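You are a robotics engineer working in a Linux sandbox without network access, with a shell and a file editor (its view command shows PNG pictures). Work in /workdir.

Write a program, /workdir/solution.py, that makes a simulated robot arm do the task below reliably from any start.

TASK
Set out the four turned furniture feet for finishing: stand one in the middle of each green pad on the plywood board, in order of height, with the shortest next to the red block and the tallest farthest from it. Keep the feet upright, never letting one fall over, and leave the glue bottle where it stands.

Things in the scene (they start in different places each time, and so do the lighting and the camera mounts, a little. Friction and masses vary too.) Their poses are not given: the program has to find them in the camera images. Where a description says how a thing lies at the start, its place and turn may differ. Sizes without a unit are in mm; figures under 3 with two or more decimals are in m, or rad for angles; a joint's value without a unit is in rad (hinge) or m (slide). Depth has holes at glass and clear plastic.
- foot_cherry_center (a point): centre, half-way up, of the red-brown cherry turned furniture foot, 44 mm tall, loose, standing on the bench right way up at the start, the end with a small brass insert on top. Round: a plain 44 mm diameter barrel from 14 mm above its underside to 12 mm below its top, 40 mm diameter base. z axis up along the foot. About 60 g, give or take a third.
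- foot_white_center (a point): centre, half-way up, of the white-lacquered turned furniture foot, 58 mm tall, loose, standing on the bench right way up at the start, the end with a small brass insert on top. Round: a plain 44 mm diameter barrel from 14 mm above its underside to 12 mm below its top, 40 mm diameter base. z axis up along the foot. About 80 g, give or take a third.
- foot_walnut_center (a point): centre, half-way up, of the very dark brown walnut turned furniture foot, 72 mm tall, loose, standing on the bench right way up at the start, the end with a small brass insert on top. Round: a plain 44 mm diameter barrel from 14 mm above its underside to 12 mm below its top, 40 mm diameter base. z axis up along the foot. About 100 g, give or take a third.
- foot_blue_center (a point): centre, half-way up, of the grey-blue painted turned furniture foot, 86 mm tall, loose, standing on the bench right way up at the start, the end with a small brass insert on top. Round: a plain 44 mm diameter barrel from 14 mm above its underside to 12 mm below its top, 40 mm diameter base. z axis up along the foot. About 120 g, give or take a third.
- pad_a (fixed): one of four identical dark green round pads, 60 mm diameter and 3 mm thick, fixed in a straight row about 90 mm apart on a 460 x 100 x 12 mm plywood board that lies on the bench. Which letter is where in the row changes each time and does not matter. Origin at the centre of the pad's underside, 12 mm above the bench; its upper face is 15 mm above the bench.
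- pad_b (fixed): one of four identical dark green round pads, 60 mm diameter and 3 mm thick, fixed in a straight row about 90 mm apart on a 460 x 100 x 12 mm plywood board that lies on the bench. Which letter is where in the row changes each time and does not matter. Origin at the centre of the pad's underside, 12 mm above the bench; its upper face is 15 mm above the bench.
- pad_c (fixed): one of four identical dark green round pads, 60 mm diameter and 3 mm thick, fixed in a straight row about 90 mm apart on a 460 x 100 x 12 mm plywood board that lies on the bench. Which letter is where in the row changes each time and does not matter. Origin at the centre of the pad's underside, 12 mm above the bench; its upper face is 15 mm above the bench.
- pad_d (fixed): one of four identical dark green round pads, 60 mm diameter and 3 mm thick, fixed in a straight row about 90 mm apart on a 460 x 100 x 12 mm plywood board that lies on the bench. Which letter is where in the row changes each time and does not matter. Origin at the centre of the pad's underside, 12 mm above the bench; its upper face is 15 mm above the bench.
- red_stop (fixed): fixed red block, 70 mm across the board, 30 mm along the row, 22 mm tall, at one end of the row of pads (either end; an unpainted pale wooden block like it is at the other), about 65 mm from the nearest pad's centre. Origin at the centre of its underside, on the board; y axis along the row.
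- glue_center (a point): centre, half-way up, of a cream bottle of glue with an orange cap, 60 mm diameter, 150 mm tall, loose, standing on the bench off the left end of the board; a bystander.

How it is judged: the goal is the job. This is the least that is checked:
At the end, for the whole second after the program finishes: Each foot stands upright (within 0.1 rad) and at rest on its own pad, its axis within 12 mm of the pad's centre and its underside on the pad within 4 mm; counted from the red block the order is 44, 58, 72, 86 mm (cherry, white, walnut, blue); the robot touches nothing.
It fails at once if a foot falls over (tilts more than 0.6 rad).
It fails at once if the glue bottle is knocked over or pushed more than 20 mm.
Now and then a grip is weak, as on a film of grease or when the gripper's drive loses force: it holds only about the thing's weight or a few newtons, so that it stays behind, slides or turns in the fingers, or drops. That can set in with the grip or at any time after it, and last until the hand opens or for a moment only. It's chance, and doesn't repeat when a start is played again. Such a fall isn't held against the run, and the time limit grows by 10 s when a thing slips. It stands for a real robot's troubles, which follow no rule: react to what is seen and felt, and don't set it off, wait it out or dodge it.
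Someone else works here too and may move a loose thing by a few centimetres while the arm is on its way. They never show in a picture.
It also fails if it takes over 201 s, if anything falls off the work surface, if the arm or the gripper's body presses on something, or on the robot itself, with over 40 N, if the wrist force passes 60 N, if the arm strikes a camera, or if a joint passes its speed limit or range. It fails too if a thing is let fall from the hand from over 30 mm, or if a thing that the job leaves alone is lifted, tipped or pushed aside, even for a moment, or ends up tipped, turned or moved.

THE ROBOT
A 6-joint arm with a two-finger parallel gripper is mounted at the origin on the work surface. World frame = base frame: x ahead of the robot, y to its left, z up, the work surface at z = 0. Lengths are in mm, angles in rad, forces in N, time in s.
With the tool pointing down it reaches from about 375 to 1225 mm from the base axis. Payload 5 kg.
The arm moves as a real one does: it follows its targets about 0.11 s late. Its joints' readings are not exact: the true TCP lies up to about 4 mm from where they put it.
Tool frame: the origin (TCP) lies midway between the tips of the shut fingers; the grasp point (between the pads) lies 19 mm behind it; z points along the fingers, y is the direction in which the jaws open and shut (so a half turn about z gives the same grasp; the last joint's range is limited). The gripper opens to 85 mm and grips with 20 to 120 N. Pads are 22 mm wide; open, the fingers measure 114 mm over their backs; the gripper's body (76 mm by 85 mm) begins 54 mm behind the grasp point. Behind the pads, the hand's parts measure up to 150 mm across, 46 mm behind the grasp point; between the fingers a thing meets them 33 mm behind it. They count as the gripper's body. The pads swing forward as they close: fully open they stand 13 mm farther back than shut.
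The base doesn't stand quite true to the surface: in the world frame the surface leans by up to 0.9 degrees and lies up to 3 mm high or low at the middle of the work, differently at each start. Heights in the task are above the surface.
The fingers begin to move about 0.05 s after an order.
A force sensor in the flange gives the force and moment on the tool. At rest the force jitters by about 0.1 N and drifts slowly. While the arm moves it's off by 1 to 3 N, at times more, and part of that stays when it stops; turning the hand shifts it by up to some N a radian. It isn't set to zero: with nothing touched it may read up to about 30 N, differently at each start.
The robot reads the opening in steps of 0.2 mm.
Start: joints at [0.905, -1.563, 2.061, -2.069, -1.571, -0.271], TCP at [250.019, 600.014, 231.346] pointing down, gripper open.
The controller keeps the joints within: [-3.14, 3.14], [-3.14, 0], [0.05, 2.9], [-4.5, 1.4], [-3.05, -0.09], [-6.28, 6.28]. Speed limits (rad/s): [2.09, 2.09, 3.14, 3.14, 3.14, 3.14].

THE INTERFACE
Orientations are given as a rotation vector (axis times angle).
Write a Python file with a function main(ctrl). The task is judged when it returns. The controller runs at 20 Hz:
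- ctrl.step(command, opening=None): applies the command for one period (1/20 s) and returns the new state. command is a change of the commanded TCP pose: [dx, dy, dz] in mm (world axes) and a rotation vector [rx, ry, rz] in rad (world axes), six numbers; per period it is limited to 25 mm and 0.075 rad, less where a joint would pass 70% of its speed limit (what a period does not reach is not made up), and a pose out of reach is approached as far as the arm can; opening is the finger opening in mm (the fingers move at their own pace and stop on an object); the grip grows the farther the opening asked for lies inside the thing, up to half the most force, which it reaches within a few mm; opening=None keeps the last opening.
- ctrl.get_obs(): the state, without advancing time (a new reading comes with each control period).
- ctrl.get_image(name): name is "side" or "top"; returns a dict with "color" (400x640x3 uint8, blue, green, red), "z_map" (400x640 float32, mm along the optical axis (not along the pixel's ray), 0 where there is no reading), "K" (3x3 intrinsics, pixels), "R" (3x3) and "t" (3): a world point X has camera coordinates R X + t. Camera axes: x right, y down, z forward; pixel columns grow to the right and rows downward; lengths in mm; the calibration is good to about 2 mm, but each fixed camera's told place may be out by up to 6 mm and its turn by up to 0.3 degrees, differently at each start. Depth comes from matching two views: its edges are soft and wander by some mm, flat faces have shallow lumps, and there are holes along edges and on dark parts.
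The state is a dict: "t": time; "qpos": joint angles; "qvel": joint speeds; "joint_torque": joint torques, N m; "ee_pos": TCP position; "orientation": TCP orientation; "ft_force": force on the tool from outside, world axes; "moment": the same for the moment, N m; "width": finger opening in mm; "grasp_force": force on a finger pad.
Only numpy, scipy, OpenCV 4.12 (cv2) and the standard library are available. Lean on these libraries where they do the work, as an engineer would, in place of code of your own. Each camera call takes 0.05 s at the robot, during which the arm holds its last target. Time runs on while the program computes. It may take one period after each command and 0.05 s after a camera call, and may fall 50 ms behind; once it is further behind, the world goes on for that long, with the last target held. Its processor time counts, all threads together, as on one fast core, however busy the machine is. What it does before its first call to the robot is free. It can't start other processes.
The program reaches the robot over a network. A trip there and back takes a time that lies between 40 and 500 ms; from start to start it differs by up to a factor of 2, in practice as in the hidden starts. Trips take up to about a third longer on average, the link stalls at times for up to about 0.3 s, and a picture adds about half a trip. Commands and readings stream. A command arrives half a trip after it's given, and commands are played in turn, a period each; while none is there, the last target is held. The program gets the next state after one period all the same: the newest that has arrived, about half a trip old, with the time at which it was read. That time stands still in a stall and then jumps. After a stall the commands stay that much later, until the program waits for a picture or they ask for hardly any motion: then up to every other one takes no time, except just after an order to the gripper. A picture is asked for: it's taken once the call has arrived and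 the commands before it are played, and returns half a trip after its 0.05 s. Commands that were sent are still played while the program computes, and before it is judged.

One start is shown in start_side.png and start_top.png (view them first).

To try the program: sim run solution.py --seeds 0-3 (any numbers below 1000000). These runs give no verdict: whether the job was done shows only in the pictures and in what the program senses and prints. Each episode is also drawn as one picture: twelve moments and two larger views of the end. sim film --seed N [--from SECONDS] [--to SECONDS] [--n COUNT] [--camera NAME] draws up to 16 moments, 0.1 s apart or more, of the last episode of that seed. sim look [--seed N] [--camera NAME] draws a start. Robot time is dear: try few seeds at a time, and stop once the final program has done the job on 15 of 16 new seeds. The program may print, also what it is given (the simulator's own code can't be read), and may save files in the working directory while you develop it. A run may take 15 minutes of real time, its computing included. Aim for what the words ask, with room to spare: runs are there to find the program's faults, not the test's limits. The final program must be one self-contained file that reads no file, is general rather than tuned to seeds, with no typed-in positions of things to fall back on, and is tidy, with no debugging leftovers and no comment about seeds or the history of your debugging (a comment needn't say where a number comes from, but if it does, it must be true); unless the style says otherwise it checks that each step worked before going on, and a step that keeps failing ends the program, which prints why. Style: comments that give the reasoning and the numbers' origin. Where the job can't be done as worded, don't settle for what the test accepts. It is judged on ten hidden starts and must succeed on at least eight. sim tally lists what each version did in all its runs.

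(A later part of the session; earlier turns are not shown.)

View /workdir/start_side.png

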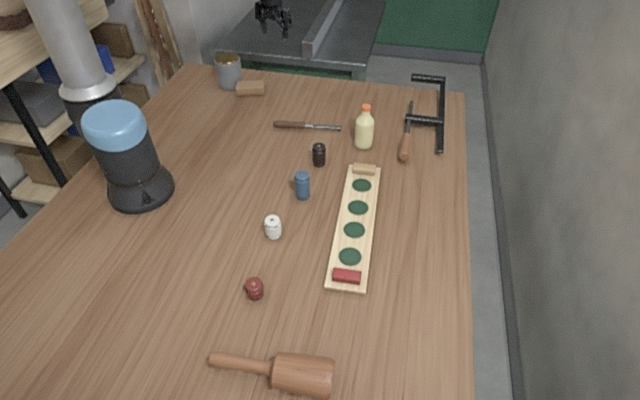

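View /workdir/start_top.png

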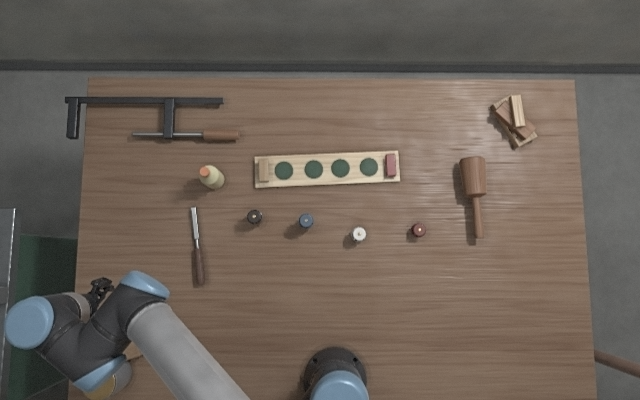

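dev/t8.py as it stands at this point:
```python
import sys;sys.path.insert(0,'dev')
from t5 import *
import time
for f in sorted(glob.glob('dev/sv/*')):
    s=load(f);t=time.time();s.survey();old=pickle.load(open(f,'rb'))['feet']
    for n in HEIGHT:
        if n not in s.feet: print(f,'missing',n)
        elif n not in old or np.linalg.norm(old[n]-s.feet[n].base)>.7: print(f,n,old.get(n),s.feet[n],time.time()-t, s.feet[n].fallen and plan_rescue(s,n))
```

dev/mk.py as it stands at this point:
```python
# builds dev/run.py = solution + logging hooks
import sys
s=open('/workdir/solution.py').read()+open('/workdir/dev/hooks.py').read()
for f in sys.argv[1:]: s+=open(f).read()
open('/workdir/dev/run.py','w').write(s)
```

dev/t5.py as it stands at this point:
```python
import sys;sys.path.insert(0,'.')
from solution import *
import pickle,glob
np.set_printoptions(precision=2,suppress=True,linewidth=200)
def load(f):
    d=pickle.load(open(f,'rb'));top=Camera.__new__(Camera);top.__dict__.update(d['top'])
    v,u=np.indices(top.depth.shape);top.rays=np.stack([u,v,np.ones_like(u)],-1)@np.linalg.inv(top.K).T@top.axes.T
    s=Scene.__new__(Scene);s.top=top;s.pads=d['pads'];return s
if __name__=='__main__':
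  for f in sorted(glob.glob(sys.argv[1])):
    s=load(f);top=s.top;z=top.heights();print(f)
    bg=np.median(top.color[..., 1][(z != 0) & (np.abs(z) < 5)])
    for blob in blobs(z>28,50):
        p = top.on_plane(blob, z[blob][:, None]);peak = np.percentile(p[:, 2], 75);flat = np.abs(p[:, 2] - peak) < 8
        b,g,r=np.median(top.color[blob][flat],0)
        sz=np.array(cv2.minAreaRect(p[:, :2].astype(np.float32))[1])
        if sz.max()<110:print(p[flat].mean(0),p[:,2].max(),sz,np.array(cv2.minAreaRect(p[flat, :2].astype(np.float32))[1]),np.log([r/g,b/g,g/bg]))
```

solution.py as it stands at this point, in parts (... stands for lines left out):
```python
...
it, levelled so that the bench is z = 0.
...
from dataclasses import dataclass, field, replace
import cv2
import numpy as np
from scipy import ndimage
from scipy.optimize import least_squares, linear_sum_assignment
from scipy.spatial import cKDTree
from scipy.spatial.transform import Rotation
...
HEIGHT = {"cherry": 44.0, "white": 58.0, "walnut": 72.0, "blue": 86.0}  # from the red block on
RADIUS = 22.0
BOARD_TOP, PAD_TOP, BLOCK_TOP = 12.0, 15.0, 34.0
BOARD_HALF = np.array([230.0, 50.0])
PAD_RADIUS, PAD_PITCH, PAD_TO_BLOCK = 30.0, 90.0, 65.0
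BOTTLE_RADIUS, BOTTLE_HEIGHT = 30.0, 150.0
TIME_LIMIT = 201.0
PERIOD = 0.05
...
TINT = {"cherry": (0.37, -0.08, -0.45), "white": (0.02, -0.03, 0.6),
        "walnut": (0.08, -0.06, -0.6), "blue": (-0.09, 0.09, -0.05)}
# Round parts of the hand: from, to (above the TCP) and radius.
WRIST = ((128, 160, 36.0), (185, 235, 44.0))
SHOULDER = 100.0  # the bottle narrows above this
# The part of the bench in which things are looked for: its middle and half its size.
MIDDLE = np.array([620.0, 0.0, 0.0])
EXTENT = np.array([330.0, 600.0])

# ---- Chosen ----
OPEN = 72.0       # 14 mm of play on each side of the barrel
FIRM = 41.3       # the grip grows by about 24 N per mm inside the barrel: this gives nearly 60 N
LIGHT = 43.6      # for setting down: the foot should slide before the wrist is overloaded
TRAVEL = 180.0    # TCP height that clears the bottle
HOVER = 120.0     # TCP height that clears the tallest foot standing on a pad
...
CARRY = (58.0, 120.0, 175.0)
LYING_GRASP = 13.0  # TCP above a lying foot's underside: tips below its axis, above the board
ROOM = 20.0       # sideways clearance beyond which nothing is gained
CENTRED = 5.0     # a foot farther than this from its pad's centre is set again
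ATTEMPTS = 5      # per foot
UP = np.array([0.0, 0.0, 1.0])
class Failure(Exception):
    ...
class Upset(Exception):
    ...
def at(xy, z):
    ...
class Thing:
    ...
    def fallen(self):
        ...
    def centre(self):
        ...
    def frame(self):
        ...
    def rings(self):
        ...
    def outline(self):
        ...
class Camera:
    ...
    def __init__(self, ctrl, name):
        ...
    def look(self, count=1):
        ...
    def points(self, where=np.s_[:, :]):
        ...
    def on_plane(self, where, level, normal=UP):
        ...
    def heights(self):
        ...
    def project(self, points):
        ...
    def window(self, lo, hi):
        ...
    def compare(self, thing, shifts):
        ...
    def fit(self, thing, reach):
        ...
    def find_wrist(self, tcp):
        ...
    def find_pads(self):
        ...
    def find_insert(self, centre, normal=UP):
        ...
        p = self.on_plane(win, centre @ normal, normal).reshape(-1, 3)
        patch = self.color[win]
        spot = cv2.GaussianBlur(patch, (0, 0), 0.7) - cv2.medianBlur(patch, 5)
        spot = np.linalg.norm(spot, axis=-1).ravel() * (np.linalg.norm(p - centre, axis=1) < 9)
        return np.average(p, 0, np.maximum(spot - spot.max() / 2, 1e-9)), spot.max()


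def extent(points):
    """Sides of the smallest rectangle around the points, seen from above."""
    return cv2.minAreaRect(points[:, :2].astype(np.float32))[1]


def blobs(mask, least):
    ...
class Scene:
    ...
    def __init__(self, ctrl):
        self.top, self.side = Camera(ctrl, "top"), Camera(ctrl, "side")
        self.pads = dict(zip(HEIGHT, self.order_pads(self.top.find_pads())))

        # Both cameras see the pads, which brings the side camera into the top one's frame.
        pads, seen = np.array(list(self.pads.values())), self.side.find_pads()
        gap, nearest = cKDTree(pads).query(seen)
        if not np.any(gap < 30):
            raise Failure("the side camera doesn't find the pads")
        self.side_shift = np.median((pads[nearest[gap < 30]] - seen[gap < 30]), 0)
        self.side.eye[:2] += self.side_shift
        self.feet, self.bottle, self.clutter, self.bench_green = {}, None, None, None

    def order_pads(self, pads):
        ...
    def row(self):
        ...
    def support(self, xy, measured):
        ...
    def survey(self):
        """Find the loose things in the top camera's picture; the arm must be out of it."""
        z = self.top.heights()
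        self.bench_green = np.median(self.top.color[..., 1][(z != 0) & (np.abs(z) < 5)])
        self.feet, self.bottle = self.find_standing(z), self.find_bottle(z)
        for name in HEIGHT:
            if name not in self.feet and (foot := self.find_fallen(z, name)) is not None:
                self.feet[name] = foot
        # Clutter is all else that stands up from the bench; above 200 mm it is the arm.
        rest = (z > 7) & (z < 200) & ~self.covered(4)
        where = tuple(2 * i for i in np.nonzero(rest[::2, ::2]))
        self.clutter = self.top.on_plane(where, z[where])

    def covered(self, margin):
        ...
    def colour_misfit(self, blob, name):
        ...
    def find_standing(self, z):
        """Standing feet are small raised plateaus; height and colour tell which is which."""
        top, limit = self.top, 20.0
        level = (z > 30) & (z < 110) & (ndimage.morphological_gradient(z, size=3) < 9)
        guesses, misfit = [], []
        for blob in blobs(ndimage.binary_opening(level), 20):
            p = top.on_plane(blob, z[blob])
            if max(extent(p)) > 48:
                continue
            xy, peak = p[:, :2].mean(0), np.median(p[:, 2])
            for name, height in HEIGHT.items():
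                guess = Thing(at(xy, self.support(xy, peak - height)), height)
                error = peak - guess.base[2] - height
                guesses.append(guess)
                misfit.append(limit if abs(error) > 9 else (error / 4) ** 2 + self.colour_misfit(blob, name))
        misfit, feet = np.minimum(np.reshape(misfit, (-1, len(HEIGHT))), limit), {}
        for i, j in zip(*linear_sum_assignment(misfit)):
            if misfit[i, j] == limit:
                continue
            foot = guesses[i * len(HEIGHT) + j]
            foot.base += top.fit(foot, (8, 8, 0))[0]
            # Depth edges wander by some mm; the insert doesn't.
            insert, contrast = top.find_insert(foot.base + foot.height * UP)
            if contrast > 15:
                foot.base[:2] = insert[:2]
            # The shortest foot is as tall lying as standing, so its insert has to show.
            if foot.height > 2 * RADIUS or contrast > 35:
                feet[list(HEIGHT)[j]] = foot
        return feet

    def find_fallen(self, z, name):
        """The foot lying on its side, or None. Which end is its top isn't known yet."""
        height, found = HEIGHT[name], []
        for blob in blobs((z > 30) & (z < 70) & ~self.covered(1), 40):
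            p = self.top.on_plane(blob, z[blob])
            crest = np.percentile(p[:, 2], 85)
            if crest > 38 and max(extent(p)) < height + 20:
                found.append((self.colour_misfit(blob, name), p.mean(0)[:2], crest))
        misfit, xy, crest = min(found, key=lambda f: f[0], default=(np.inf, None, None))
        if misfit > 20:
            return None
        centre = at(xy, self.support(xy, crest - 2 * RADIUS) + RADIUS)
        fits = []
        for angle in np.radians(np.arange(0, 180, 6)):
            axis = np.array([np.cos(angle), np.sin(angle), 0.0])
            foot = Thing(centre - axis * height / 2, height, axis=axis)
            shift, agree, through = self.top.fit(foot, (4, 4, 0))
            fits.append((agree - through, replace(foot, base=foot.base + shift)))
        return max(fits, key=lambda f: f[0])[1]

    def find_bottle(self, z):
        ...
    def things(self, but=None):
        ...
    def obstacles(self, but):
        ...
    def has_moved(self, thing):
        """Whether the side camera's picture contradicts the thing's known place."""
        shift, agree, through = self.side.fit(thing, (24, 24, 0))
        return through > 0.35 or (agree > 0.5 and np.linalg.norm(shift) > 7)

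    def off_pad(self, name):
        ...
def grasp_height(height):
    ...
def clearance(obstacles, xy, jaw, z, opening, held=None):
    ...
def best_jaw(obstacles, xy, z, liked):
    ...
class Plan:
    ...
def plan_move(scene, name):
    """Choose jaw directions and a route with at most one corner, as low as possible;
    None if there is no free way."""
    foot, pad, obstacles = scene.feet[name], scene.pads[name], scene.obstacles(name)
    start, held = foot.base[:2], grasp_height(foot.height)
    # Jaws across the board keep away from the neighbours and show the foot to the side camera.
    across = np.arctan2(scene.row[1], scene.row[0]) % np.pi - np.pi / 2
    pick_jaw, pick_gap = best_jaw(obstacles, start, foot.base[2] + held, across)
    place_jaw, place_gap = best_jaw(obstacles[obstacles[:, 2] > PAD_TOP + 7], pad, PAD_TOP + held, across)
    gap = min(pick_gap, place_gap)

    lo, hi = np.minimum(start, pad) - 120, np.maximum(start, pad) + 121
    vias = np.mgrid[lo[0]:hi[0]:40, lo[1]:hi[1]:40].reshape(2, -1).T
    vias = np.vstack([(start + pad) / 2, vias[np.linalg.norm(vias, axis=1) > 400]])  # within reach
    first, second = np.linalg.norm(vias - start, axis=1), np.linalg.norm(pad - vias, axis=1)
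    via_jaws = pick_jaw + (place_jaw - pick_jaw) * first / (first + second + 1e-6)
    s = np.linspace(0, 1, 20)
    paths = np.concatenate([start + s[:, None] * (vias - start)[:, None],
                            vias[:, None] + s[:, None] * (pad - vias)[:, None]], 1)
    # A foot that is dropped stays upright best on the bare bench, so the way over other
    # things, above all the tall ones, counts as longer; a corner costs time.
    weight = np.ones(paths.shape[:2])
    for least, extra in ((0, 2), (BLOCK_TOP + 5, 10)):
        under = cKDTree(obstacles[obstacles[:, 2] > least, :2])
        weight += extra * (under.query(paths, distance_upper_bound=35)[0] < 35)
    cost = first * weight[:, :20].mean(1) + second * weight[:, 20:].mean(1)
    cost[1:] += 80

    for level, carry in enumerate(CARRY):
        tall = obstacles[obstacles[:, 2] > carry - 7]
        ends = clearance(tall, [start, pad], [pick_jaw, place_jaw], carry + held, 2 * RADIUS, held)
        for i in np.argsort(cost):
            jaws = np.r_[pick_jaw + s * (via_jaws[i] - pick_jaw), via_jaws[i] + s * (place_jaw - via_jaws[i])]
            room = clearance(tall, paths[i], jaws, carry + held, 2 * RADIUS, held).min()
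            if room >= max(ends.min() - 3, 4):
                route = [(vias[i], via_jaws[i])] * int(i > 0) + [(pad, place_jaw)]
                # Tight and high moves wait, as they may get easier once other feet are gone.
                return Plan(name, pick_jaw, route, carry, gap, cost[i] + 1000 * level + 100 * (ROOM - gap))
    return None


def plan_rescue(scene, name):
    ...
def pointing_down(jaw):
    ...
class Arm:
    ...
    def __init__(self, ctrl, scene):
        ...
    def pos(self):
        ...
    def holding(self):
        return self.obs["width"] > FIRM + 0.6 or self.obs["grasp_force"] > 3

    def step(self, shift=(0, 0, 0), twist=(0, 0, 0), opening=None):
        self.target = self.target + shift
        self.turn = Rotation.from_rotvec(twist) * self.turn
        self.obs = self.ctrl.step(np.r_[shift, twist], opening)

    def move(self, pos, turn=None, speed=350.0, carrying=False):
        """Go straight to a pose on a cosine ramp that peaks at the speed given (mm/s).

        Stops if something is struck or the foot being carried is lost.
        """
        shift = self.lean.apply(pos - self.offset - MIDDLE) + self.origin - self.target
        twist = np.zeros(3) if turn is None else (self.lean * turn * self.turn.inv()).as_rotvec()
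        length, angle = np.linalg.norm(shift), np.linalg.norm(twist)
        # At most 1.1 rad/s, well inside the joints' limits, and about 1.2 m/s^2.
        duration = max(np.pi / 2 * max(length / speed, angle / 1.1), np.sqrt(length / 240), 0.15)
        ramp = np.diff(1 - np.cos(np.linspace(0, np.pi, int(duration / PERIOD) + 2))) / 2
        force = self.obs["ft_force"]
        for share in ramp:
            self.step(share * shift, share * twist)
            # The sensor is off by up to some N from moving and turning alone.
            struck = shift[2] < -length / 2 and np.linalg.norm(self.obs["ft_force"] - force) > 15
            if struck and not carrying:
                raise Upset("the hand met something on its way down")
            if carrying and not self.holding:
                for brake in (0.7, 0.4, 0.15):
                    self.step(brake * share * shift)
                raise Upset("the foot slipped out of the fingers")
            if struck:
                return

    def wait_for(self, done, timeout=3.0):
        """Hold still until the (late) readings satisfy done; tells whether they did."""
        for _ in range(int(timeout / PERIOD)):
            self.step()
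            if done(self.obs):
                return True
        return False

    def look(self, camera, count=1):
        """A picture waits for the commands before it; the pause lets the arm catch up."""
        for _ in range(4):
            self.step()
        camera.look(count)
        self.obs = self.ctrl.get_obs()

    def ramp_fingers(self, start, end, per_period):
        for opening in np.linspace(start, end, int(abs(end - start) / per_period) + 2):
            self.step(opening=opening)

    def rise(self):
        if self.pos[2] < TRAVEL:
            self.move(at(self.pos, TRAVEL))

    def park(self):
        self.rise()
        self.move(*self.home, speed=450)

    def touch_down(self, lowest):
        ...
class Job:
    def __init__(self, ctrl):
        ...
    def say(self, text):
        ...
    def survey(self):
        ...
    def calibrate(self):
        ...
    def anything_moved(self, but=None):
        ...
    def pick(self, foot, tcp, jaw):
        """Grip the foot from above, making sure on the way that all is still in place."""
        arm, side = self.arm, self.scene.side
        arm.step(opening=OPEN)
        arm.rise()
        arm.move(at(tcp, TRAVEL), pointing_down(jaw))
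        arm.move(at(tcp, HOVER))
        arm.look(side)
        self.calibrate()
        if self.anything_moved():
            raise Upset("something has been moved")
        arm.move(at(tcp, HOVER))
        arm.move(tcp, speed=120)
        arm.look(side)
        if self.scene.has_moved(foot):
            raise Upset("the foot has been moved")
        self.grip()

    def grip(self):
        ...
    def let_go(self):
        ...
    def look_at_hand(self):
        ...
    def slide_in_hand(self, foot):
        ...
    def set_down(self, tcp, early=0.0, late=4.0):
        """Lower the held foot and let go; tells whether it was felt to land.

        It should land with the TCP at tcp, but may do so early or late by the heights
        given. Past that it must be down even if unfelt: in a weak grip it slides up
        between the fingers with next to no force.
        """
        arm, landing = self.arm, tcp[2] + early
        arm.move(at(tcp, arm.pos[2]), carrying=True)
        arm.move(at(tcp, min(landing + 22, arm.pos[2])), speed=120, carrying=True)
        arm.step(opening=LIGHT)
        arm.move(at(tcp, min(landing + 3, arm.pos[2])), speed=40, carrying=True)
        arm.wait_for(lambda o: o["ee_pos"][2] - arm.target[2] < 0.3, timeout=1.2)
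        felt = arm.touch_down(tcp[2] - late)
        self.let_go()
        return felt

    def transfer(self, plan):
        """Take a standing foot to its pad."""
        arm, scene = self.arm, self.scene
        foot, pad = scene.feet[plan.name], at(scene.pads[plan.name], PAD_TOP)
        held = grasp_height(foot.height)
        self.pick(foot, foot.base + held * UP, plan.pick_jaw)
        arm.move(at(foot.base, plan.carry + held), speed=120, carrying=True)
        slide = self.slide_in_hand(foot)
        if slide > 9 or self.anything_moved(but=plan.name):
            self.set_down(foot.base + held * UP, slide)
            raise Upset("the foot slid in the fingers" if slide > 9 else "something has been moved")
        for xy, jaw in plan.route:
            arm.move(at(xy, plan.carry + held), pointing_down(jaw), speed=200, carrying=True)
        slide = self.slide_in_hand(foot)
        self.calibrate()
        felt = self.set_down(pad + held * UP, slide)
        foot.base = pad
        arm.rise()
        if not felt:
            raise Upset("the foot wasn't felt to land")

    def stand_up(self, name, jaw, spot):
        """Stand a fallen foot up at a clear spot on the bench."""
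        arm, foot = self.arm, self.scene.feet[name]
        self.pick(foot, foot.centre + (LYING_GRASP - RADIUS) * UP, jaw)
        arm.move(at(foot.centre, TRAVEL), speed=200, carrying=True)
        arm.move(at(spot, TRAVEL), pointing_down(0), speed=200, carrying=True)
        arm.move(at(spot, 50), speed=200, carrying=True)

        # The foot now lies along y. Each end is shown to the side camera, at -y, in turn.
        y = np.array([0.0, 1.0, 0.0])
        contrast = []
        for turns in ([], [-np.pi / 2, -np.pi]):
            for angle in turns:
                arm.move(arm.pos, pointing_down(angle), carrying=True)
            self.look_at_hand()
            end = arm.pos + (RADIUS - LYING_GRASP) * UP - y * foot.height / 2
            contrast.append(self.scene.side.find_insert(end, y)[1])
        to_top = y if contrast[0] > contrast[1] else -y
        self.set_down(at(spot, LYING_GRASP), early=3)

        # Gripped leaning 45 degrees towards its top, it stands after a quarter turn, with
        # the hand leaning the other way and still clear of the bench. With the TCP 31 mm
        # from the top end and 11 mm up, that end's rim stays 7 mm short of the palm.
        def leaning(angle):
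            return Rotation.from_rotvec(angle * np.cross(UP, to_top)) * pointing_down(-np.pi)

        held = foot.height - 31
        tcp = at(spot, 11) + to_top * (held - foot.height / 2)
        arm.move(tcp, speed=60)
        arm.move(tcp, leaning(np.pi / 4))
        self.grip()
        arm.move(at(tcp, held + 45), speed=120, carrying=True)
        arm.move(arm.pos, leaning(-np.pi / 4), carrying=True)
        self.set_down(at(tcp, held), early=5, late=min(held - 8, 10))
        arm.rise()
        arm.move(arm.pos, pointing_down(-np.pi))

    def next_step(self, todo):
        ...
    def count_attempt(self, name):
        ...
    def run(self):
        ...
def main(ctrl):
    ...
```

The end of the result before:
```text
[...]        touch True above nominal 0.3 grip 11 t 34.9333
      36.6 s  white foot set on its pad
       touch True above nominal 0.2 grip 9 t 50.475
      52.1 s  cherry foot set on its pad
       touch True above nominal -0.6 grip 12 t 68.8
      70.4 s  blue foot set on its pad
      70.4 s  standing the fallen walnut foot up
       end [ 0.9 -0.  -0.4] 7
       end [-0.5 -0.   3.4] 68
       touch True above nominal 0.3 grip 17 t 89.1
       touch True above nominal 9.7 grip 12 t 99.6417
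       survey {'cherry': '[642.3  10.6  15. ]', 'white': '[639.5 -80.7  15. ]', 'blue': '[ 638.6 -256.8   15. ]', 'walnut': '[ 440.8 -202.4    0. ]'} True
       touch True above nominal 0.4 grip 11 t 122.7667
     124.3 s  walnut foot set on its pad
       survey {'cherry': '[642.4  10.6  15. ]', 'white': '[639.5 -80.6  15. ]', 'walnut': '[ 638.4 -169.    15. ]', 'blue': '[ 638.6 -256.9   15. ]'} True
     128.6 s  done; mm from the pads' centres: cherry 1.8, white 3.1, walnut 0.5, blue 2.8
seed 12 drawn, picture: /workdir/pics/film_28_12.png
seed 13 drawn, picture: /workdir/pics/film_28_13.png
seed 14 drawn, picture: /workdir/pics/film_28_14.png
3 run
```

```bash
cd /workdir; python3 - <<'E'
s=open('solution.py').read()
def rep(a,b):
    global s
    assert s.count(a)==1,a
    s=s.replace(a,b)
def between(a,b,new):
    global s
    i=s.index(a);j=s.index(b,i);s=s[:i]+new+s[j:]
rep("EXTENT = np.array([330.0, 600.0])","EXTENT = np.array([390.0, 600.0])")
between("    def move(self","    def wait_for(",'''    def move(self, pos, turn=None, speed=350.0, carrying=False, swing=False):
        """Go to a pose on a cosine ramp that peaks at the speed given (mm/s).

        The path is straight, or with swing an arc that keeps its distance from the base.
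        It is cut short if something is struck going down or the foot carried is lost.
        """
        start, goal = self.target, self.lean.apply(pos - self.offset - MIDDLE) + self.origin
        twist = np.zeros(3) if turn is None else (self.lean * turn * self.turn.inv()).as_rotvec()
        length, angle = np.linalg.norm(goal - start), np.linalg.norm(twist)
        # At most 1.1 rad/s, well inside the joints' limits, and about 1.2 m/s^2.
        duration = max(np.pi / 2 * max(length / speed, angle / 1.1), np.sqrt(length / 240), 0.15)
        s = (1 - np.cos(np.linspace(0, np.pi, int(duration / PERIOD) + 2))) / 2
        path = start + np.outer(s, goal - start)
        if swing:
            a, b = np.log(complex(*start[:2])), np.log(complex(*goal[:2]))
            arc = np.exp(a + s * (b - a))
            path[:, 0], path[:, 1] = arc.real, arc.imag
        downwards, force = start[2] - goal[2] > length / 2, self.obs["ft_force"]
        for shift, share in zip(np.diff(path, axis=0), np.diff(s)):
            self.step(shift, share * twist)
            if carrying and not self.holding:
                for brake in (0.7, 0.4, 0.15):
                    self.step(brake * shift)
                raise Upset("the foot slipped out of the fingers")
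            # The sensor is off by some N from moving and turning alone.
            if downwards and np.linalg.norm(self.obs["ft_force"] - force) > 15:
                if carrying:
                    return  # the foot has landed early
                raise Upset("the hand met something on its way down")

''')
rep('''        camera.look(count)
        self.obs = self.ctrl.get_obs()
''','''        camera.look(count)
        self.obs = self.ctrl.get_obs()

        def arrived(obs):
            return np.linalg.norm(obs["ee_pos"] - self.target) < 1.5

        if not (arrived(self.obs) or self.wait_for(arrived, timeout=2.0)):
            # The controller drops what it can't reach, so go on from where the arm is.
            self.target = self.obs["ee_pos"].copy()
            self.turn = Rotation.from_rotvec(self.obs["orientation"])
''')
rep("self.move(*self.home, speed=450)","self.move(*self.home, speed=430, swing=True)")
rep("arm.move(at(tcp, TRAVEL), pointing_down(jaw))","arm.move(at(tcp, TRAVEL), pointing_down(jaw), swing=True)")
rep('''        if self.scene.has_moved(foot):
            raise Upset("the foot has been moved")
''','''        if self.scene.has_moved(foot):
            raise Upset("the foot has been moved")
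        if np.linalg.norm(arm.pos - tcp) > 3:
            raise Upset("the hand didn't get to the foot")
''')
rep('''        arm.move(at(tcp, min(landing + 22, arm.pos[2])), speed=120, carrying=True)
''','''        # At 26 mm the fingers would still miss the barrel of a foot that had just dropped.
        arm.move(at(tcp, min(landing + 26, arm.pos[2])), speed=120, carrying=True)
''')
rep('''        self.set_down(at(spot, LYING_GRASP), early=3)
''','''        self.set_down(at(spot, LYING_GRASP), early=3)
        if max(contrast) < 15:
            raise Upset("neither end of the foot shows the insert")
''')
rep('''        return through > 0.35 or (agree > 0.5 and np.linalg.norm(shift) > 7)
''','''        slack = 1 + 0.4 * self.false_alarms  # so that a poor view can't block the job
        moved = through > 0.35 * slack or (agree > 0.5 and np.linalg.norm(shift) > 7 * slack)
        if moved:
            self.suspect = thing
        return moved
''')
rep('''        # Clutter is all else''','''        if self.suspect is not None:
            self.false_alarms += any(np.linalg.norm(thing.centre - self.suspect.centre) < 3
                                     for thing in self.things())
            self.suspect = None
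        # Clutter is all else''')
rep('''{}, None, None, None
''','''{}, None, None, None
        self.suspect, self.false_alarms = None, 0  # of things that seemed to have been moved
''')
rep('''        held = grasp_height(foot.height)
        self.pick(foot, foot.base + held''','''        held = grasp_height(foot.height)
        aim = pad - self.bias[plan.name]
        miss = foot.base - pad
        if foot.base[2] == PAD_TOP and np.linalg.norm(miss) < 12:
            # A near miss across the board, the way the jaws centre the foot, would repeat.
            across = np.cross(UP, at(scene.row, 0))
            self.bias[plan.name] = (miss @ across) * across
        self.pick(foot, foot.base + held''')
rep("        aim = pad - self.bias[plan.name]\n        miss = foot.base - pad\n","        aim, miss = pad, foot.base - pad\n")
rep("            self.bias[plan.name] = (miss @ across) * across\n","            aim = pad - (miss @ across) * across\n")
rep("self.set_down(pad + held * UP, slide)","self.set_down(aim + held * UP, slide)")
open('solution.py','w').write(s)
E
awk 'length>105{print FILENAME":"FNR": "length}' solution.py; python3 -m pyflakes solution.py; python3 dev/t8.py | cut -c1-110; python3 dev/mk.py dev/inj2.py; sed -i 's/^NAME=None/NAME=3/' dev/run.py; sim run dev/run.py --seeds 15 | grep -v -e '   off' -e weak -e slide;  sed -i 's/^NAME=3/NAME=1/' dev/run.py; sim run dev/run.py --seeds 16 | grep -v -e '   off' -e weak -e slide
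```

```text
solution.py:352: 109
solution.py:476: 106
solution.py:500: 110
solution.py:505: 107
seed 15: ran (138.84 s, 0.21 s of it while the program computed)
  peaks (forces smoothed over 0.04 s; joint_speed as a share of its limit): {'wrist_N': 20.03, 'joint_speed': 0.7}
  printed:
    [ WARN:0@195.869] global loadsave.cpp:1063 imwrite_ Unsupported depth image for selected encoder is fallbacked to CV_8U.
       survey {'cherry': '[ 521.5 -179.4    0. ]', 'blue': '[453.2 230.2   0. ]', 'walnut': '[453.8  19.4   0. ]', 'white': '[ 368.1 -307.3    0. ]'} True
       id 908396573
       survey {'cherry': '[ 521.4 -179.1    0. ]', 'walnut': '[453.7  19.4   0. ]', 'white': '[ 368.2 -305.5    0. ]', 'blue': '[438.3 155.9  22. ][-0.2  1.   0. ]'} True
       LAID blue
       survey {'cherry': '[ 521.4 -179.1    0. ]', 'walnut': '[453.7  19.4   0. ]', 'white': '[ 368.2 -305.5    0. ]', 'blue': '[438.3 155.9  22. ][-0.2  1.   0. ]'} True
       touch True above nominal 0.9 grip 10 t 34.2583
      35.9 s  walnut foot set on its pad
       touch True above nominal 0.3 grip 9 t 53.1417
      54.8 s  cherry foot set on its pad
       touch True above nominal 0.7 grip 10 t 73.725
      75.4 s  white foot set on its pad
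      75.4 s  standing the fallen blue foot up
       end [1.9 0.  4.1] 51
       end [-2.9  0.   1.6] 4
       touch True above nominal 0.1 grip 13 t 95.0333
       touch True above nominal 4.3 grip 12 t 108.975
       survey {'cherry': '[629.9 247.3  15. ]', 'white': '[624.4 166.   15. ]', 'walnut': '[619.7  70.8  15. ]', 'blue': '[418.9 182.8   0. ]'} True
       touch True above nominal 1.2 grip 11 t 131.6917
     133.3 s  blue foot set on its pad
       survey {'cherry': '[630.  247.2  15. ]', 'white': '[624.2 166.   15. ]', 'walnut': '[619.7  70.8  15. ]', 'blue': '[616.2 -23.1  15. ]'} True
     137.4 s  done; mm from the pads' centres: cherry 1.1, white 2.0, walnut 1.6, blue 1.2
seed 15 drawn, picture: /workdir/pics/film_29_15.png
1 run
seed 16: ran (163.6 s, 0.42 s of it while the program computed)
  peaks (forces smoothed over 0.04 s; joint_speed as a share of its limit): {'wrist_N': 12.7, 'joint_speed': 0.57}
  printed:
       survey {'cherry': '[ 560.5 -336.3    0. ]', 'walnut': '[554.9 271.6   0. ]', 'white': '[545.2  59.3   0. ]', 'blue': '[494.1 -24.3   0. ]'} True
       id 179503330
       survey {'white': '[ 759.  -597.6    0. ]', 'cherry': '[ 560.4 -336.4    0. ]', 'walnut': '[554.7 271.6   0. ]', 'blue': '[494.1 -24.3   0. ]'} True
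       LAID white
       survey {'white': '[ 759.  -597.6    0. ]', 'cherry': '[ 560.4 -336.4    0. ]', 'walnut': '[554.7 271.6   0. ]', 'blue': '[494.1 -24.3   0. ]'} True
       touch True above nominal 0.4 grip 12 t 35.1167
      36.7 s  blue foot set on its pad
       touch True above nominal 0.3 grip 9 t 51.0083
      52.7 s  cherry foot set on its pad
       touch True above nominal -0.6 grip 12 t 68.55
      70.1 s  walnut foot set on its pad
       NO WRIST
      79.2 s  the grip is poor; looking again
       survey {'white': '[ 761.1 -597.4    0. ]', 'blue': '[671.2  74.4  15. ]', 'walnut': '[668.  -18.9  15. ]', 'cherry': '[ 665.  -205.1   15. ]'} True
       NO WRIST
      98.3 s  the grip is poor; looking again
       survey {'white': '[ 758.9 -597.     0. ]', 'blue': '[671.1  74.3  15. ]', 'walnut': '[667.8 -18.9  15. ]', 'cherry': '[ 665.  -205.2   15. ]'} True
       NO WRIST
     117.4 s  the grip is poor; looking again
       survey {'white': '[ 752.2 -599.9    0. ]', 'blue': '[671.1  74.3  15. ]', 'walnut': '[668.1 -19.   15. ]', 'cherry': '[ 665.  -205.1   15. ]'} True
       NO WRIST
     136.4 s  the grip is poor; looking again
       survey {'white': '[ 762.9 -598.     0. ]', 'blue': '[671.1  74.3  15. ]', 'walnut': '[668.1 -19.   15. ]', 'cherry': '[ 665.  -205.2   15. ]'} True
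       NO WRIST
     155.4 s  the grip is poor; looking again
       survey {'white': '[ 761.8 -595.8    0. ]', 'blue': '[671.1  74.3  15. ]', 'walnut': '[668.1 -19.   15. ]', 'cherry': '[ 665.  -205.2   15. ]'} True
    stopped: the white foot isn't in place after 5 attempts
seed 16 drawn, picture: /workdir/pics/film_30_16.png
1 run
Traceback (most recent call last):
  File "/workdir/dev/t8.py", line 5, in <module>
    s=load(f);t=time.time();s.survey();old=pickle.load(open(f,'rb'))['feet']
                            ~~~~~~~~^^
  File "/workdir/solution.py", line 315, in survey
    if self.suspect is not None:
       ^^^^^^^^^^^^
AttributeError: 'Scene' object has no attribute 'suspect'
```

```bash
cd /workdir; sed -i "s/s.pads=d\['pads'\];return s/s.pads=d['pads'];s.suspect=None;return s/" dev/t5.py; cat > dev/t9.py <<'E'
import sys;sys.path.insert(0,'dev')
from t5 import *
import solution
R={n:[] for n in HEIGHT};M=[]
o=solution.linear_sum_assignment
def l(m):
    i,j=o(m);M[:]=[dict(zip(j,m[i,j]))]
    k=m.copy();k[i]=20
    if k.min()<20:print('  other',f,k.min())
    return i,j
solution.linear_sum_assignment=l
for f in sorted(glob.glob('dev/sv/*')):
    s=load(f);s.survey();t=s.top
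    for j,n in enumerate(HEIGHT):
        x=s.feet.get(n)
        if x is None or x.fallen: continue
        b,a,th=t.fit(x,(8,8,0));r=[M[0][j],t.find_insert(x.base+x.height*UP)[1],a,th]
        if x.base[1]<-500: print('false',np.array(r))
        else:R[n].append(r)
for n in R: print(n,np.min(R[n],0),np.median(R[n],0),np.max(R[n],0))
E
python3 dev/t9.py
```

```text
  other dev/sv/179503330_0.pkl 18.765206448774126
false [18.31 19.76  0.68  0.  ]
false [18.31 19.76  0.68  0.  ]
false [17.9  18.48  0.66  0.  ]
false [18.05 21.65  0.67  0.  ]
false [16.95 11.94  0.66  0.  ]
false [18.47 24.2   0.65  0.  ]
false [18.98 21.89  0.66  0.  ]
  other dev/sv/196123848_0.pkl 10.115535835624003
  other dev/sv/196123848_1.pkl 9.244440140038062
  other dev/sv/465849942_0.pkl 14.135792772175208
  other dev/sv/465849942_1.pkl 14.97016824945374
  other dev/sv/465849942_2.pkl 14.97016824945374
  other dev/sv/465849942_3.pkl 14.379767514094477
  other dev/sv/465849942_4.pkl 15.564647130668758
  other dev/sv/689247579_0.pkl 13.241924256557809
  other dev/sv/689247579_3.pkl 12.278399018632488
  other dev/sv/689247579_4.pkl 13.444296313724944
  other dev/sv/750275206_4.pkl 13.13912851871878
  other dev/sv/908396573_0.pkl 13.877966100630355
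  other dev/sv/908396573_1.pkl 12.976216652129136
  other dev/sv/908396573_2.pkl 12.976216652129136
  other dev/sv/908396573_3.pkl 13.258931810027747
  other dev/sv/908396573_4.pkl 13.772396951211153
cherry [ 0.04 56.51  0.59  0.11] [ 0.78 96.94  0.66  0.15] [  6.25 165.21   0.71   0.25]
white [ 0.01 39.81  0.54  0.1 ] [ 0.13 80.73  0.66  0.18] [  0.52 135.37   0.74   0.29]
walnut [ 0.07 66.56  0.59  0.13] [  0.41 111.24   0.66   0.18] [  3.38 176.66   0.73   0.23]
blue [ 0.03 27.64  0.57  0.1 ] [ 0.18 82.4   0.66  0.19] [  0.99 144.19   0.73   0.28]
```

```bash
cd /workdir; python3 - <<'E'
s=open('solution.py').read()
def rep(a,b):
    global s
    assert s.count(a)==1,a
    s=s.replace(a,b)
rep('''            if max(extent(p)) > 48:
                continue
            xy, peak = p[:, :2].mean(0), np.median(p[:, 2])
''','''            xy, peak = p[:, :2].mean(0), np.median(p[:, 2])
            # Unlike a flat on a tool or a pile of offcuts, a foot drops away all round.
            win = top.window(at(xy - 40, peak), at(xy + 40, peak))
            ring = np.abs(np.linalg.norm(top.on_plane(win, peak)[..., :2] - xy, axis=-1) - 34) < 4
            if max(extent(p)) > 48 or not in_view(xy) or np.mean(z[win][ring] < peak - 15) < 0.65:
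                continue
''')
rep('''                misfit.append(limit if abs(error) > 9 else (error / 4) ** 2 + self.colour_misfit(blob, name))
''','''                total = (error / 4) ** 2 + self.colour_misfit(blob, name)
                misfit.append(total if abs(error) < 9 else limit)
''')
rep("if crest > 38 and max(extent(p)) < height + 20:","if crest > 38 and max(extent(p)) < height + 20 and in_view(p.mean(0)[:2]):")
rep('''def extent(points)''','''def in_view(xy):
    """Whether a foot here would be whole, not cut by the edge of the area searched."""
    return np.all(np.abs(xy - MIDDLE[:2]) < EXTENT - 50)


def extent(points)''')
rep('''    place_jaw, place_gap = best_jaw(obstacles[obstacles[:, 2] > PAD_TOP + 7], pad, PAD_TOP + held, across)
''','''    above_board = obstacles[obstacles[:, 2] > PAD_TOP + 7]
    place_jaw, place_gap = best_jaw(above_board, pad, PAD_TOP + held, across)
''')
rep('''            jaws = np.r_[pick_jaw + s * (via_jaws[i] - pick_jaw), via_jaws[i] + s * (place_jaw - via_jaws[i])]
''','''            jaws = np.interp(np.r_[s, 1 + s], [0, 1, 2], [pick_jaw, via_jaws[i], place_jaw])
''')
rep('''                return Plan(name, pick_jaw, route, carry, gap, cost[i] + 1000 * level + 100 * (ROOM - gap))
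''','''                penalty = 1000 * level + 100 * (ROOM - gap)
                return Plan(name, pick_jaw, route, carry, gap, cost[i] + penalty)
''')
open('solution.py','w').write(s)
E
python3 dev/t9.py; python3 dev/t8.py | cut -c1-170
cat >> dev/hooks.py <<'E'
def _qv(s,a,r):
    v=np.abs(s.obs['qvel'])/[2.09,2.09,3.14,3.14,3.14,3.14]
    if v.max()>.58: print('   FAST',s.obs['t'],(v*100).round(),s.obs['ee_pos'],s.obs['qpos'])
_wrap(Arm,'step',_qv)
E
python3 dev/mk.py dev/inj2.py; sed -i 's/^NAME=None/NAME=1/' dev/run.py; sim run dev/run.py --seeds 15-16 | grep -v -e '   off' -e weak -e slide
```

```text
cherry [ 0.04 56.51  0.59  0.11] [ 0.78 96.94  0.66  0.15] [  6.25 165.21   0.71   0.25]
white [ 0.01 39.81  0.54  0.1 ] [ 0.13 80.73  0.66  0.18] [  0.52 135.37   0.74   0.29]
walnut [ 0.07 66.56  0.59  0.13] [  0.41 111.24   0.66   0.18] [  3.38 176.66   0.73   0.23]
blue [ 0.03 27.64  0.57  0.1 ] [ 0.18 82.4   0.66  0.19] [  0.99 144.19   0.73   0.28]
dev/sv/105160001_5.pkl walnut [587.03 -11.49   0.  ] Thing(base=array([584.87, -11.02,  12.  ]), height=72.0, radius=22.0, axis=array([0., 0., 1.])) 0.11060857772827148 F
dev/sv/174150682_4.pkl walnut None Thing(base=array([408.51, -30.08,  22.  ]), height=72.0, radius=22.0, axis=array([1., 0., 0.])) 0.3208000659942627 (np.float64(-1.57079
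dev/sv/174150682_5.pkl walnut None Thing(base=array([409.69, -30.5 ,  22.  ]), height=72.0, radius=22.0, axis=array([1., 0., 0.])) 0.24217700958251953 (np.float64(-1.5707
dev/sv/174150682_6.pkl walnut None Thing(base=array([479.61, -34.61,  22.  ]), height=72.0, radius=22.0, axis=array([-0.99,  0.1 ,  0.  ])) 0.24257111549377441 (np.float6
dev/sv/179503330_1.pkl white [ 759.   -597.57    0.  ] Thing(base=array([ 479.25, -245.73,   22.  ]), height=58.0, radius=22.0, axis=array([-0.74,  0.67,  0.  ])) 0.23994
dev/sv/179503330_2.pkl white [ 759.   -597.57    0.  ] Thing(base=array([ 479.25, -245.73,   22.  ]), height=58.0, radius=22.0, axis=array([-0.74,  0.67,  0.  ])) 0.23294
dev/sv/179503330_3.pkl white [ 761.14 -597.44    0.  ] Thing(base=array([ 479.45, -245.91,   22.  ]), height=58.0, radius=22.0, axis=array([-0.74,  0.67,  0.  ])) 0.29316
dev/sv/179503330_4.pkl white [ 758.94 -596.97    0.  ] Thing(base=array([ 478.43, -244.77,   22.  ]), height=58.0, radius=22.0, axis=array([-0.74,  0.67,  0.  ])) 0.31321
dev/sv/179503330_5.pkl white [ 752.24 -599.9     0.  ] Thing(base=array([ 480.63, -243.14,   22.  ]), height=58.0, radius=22.0, axis=array([-0.81,  0.59,  0.  ])) 0.26062
dev/sv/179503330_6.pkl white [ 762.92 -597.96    0.  ] Thing(base=array([ 481.76, -239.59,   22.  ]), height=58.0, radius=22.0, axis=array([-0.87,  0.5 ,  0.  ])) 0.26461
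dev/sv/179503330_7.pkl white [ 761.76 -595.82    0.  ] Thing(base=array([ 481.49, -243.46,   22.  ]), height=58.0, radius=22.0, axis=array([-0.81,  0.59,  0.  ])) 0.25837
dev/sv/750275206_1.pkl blue None Thing(base=array([662.44, 157.74,  15.  ]), height=86.0, radius=22.0, axis=array([0., 0., 1.])) 0.1269209384918213 False
dev/sv/750275206_2.pkl blue None Thing(base=array([662.49, 157.77,  15.  ]), height=86.0, radius=22.0, axis=array([0., 0., 1.])) 0.1252117156982422 False
seed 15: ran (139.02 s, 0.24 s of it while the program computed)
  peaks (forces smoothed over 0.04 s; joint_speed as a share of its limit): {'wrist_N': 19.08, 'joint_speed': 0.61}
  printed:
    [ WARN:0@161.871] global loadsave.cpp:1063 imwrite_ Unsupported depth image for selected encoder is fallbacked to CV_8U.
       survey {'cherry': '[ 521.5 -179.4    0. ]', 'blue': '[453.2 230.2   0. ]', 'walnut': '[453.8  19.4   0. ]', 'white': '[ 368.1 -307.3    0. ]'} True
       id 218505614
       FAST 18.6833 [58.  4.  1. 30. 11. 59.] [477.1 230.9 202.8] [-0.2 -1.8  2.4 -2.  -1.1 -1.7]
       FAST 18.7333 [59.  1.  0. 28. 14. 59.] [472.4 253.3 204.4] [-0.1 -1.8  2.4 -2.  -1.1 -1.6]
       FAST 18.7833 [60.  1.  2. 25. 16. 58.] [466.7 275.7 206. ] [-0.1 -1.8  2.4 -2.1 -1.1 -1.5]
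       FAST 18.825 [61.  3.  3. 23. 17. 57.] [461.3 294.2 207.4] [-0.  -1.8  2.4 -2.1 -1.1 -1.5]
       FAST 18.8833 [61.  5.  4. 19. 19. 56.] [452.6 320.  209.2] [ 0.1 -1.8  2.3 -2.1 -1.2 -1.3]
       FAST 18.9417 [61.  8.  6. 15. 20. 54.] [442.8 345.2 211.1] [ 0.1 -1.8  2.3 -2.2 -1.2 -1.2]
       FAST 18.9833 [60.  9.  7. 12. 21. 52.] [435.1 362.9 212.5] [ 0.2 -1.8  2.3 -2.2 -1.2 -1.2]
       FAST 19.0333 [59. 10.  8.  9. 21. 50.] [425.2 383.6 214. ] [ 0.3 -1.8  2.3 -2.2 -1.3 -1.1]
       survey {'cherry': '[ 521.4 -179.1    0. ]', 'blue': '[453.  230.7   0. ]', 'walnut': '[453.8  19.5   0. ]', 'white': '[ 442.1 -155.3   22. ][-0.2  1.   0. ]'} True
       LAID white
       survey {'cherry': '[ 521.4 -179.1    0. ]', 'blue': '[453.  230.7   0. ]', 'walnut': '[453.8  19.5   0. ]', 'white': '[ 442.1 -155.3   22. ][-0.2  1.   0. ]'} True
       touch True above nominal 0.8 grip 10 t 35.9
      37.5 s  walnut foot set on its pad
       touch True above nominal 1.1 grip 10 t 51.3333
      52.9 s  blue foot set on its pad
       touch True above nominal 0.3 grip 9 t 69.8333
      71.5 s  cherry foot set on its pad
      71.5 s  standing the fallen white foot up
       end [-1.1 -0.   1.4] 52
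       end [-1.8 -0.  -2.9] 4
       touch True above nominal 0.1 grip 12 t 92.2917
       touch True above nominal 3.8 grip 11 t 106.0333
       survey {'cherry': '[629.5 247.   15. ]', 'blue': '[616.4 -23.2  15. ]', 'walnut': '[619.2  70.8  15. ]', 'white': '[ 436.9 -132.     0. ]'} True
       touch True above nominal 0.7 grip 10 t 132.3417
     134.1 s  white foot set on its pad
       survey {'cherry': '[629.7 247.1  15. ]', 'white': '[624.9 168.2  15. ]', 'blue': '[616.4 -23.   15. ]', 'walnut': '[619.1  71.1  15. ]'} True
     137.6 s  done; mm from the pads' centres: cherry 0.9, white 3.4, walnut 2.3, blue 1.1
seed 16: ran (132.41 s, 0.24 s of it while the program computed)
  peaks (forces smoothed over 0.04 s; joint_speed as a share of its limit): {'wrist_N': 21.25, 'joint_speed': 0.57}
  printed:
    [ WARN:0@175.777] global loadsave.cpp:1063 imwrite_ Unsupported depth image for selected encoder is fallbacked to CV_8U.
       survey {'cherry': '[ 560.5 -336.3    0. ]', 'walnut': '[554.9 271.6   0. ]', 'white': '[545.2  59.3   0. ]', 'blue': '[494.1 -24.3   0. ]'} True
       id 68516972
       survey {'cherry': '[ 560.5 -336.3    0. ]', 'walnut': '[554.8 271.5   0. ]', 'blue': '[494.1 -24.3   0. ]', 'white': '[ 483.1 -239.9   22. ][-0.9  0.5  0. ]'} True
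       LAID white
       survey {'cherry': '[ 560.5 -336.3    0. ]', 'walnut': '[554.8 271.5   0. ]', 'blue': '[494.1 -24.3   0. ]', 'white': '[ 483.1 -239.9   22. ][-0.9  0.5  0. ]'} True
       touch True above nominal 0.5 grip 12 t 34.8167
      36.4 s  blue foot set on its pad
       touch True above nominal 0.3 grip 9 t 50.7
      52.4 s  cherry foot set on its pad
       touch True above nominal -0.5 grip 12 t 68.225
      69.8 s  walnut foot set on its pad
      69.8 s  standing the fallen white foot up
       end [-0.8  0.  -4.7] 74
       end [-3.6  0.  -3.1] 4
       touch True above nominal 5.0 grip 8 t 88.7833
       touch True above nominal 7.2 grip 10 t 100.6333
       survey {'blue': '[671.2  74.3  15. ]', 'walnut': '[668.5 -18.9  15. ]', 'cherry': '[ 663.6 -205.4   15. ]', 'white': '[ 458.8 -251.7    0. ]'} True
       touch True above nominal 0.5 grip 11 t 125.05
     126.7 s  white foot set on its pad
       survey {'blue': '[671.2  74.2  15. ]', 'walnut': '[668.4 -18.8  15. ]', 'white': '[ 666.7 -115.9   15. ]', 'cherry': '[ 663.6 -205.5   15. ]'} True
     131.0 s  done; mm from the pads' centres: cherry 1.0, white 0.9, walnut 1.1, blue 0.7
seed 15 drawn, picture: /workdir/pics/film_32_15.png
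seed 16 drawn, picture: /workdir/pics/film_32_16.png
2 run
```

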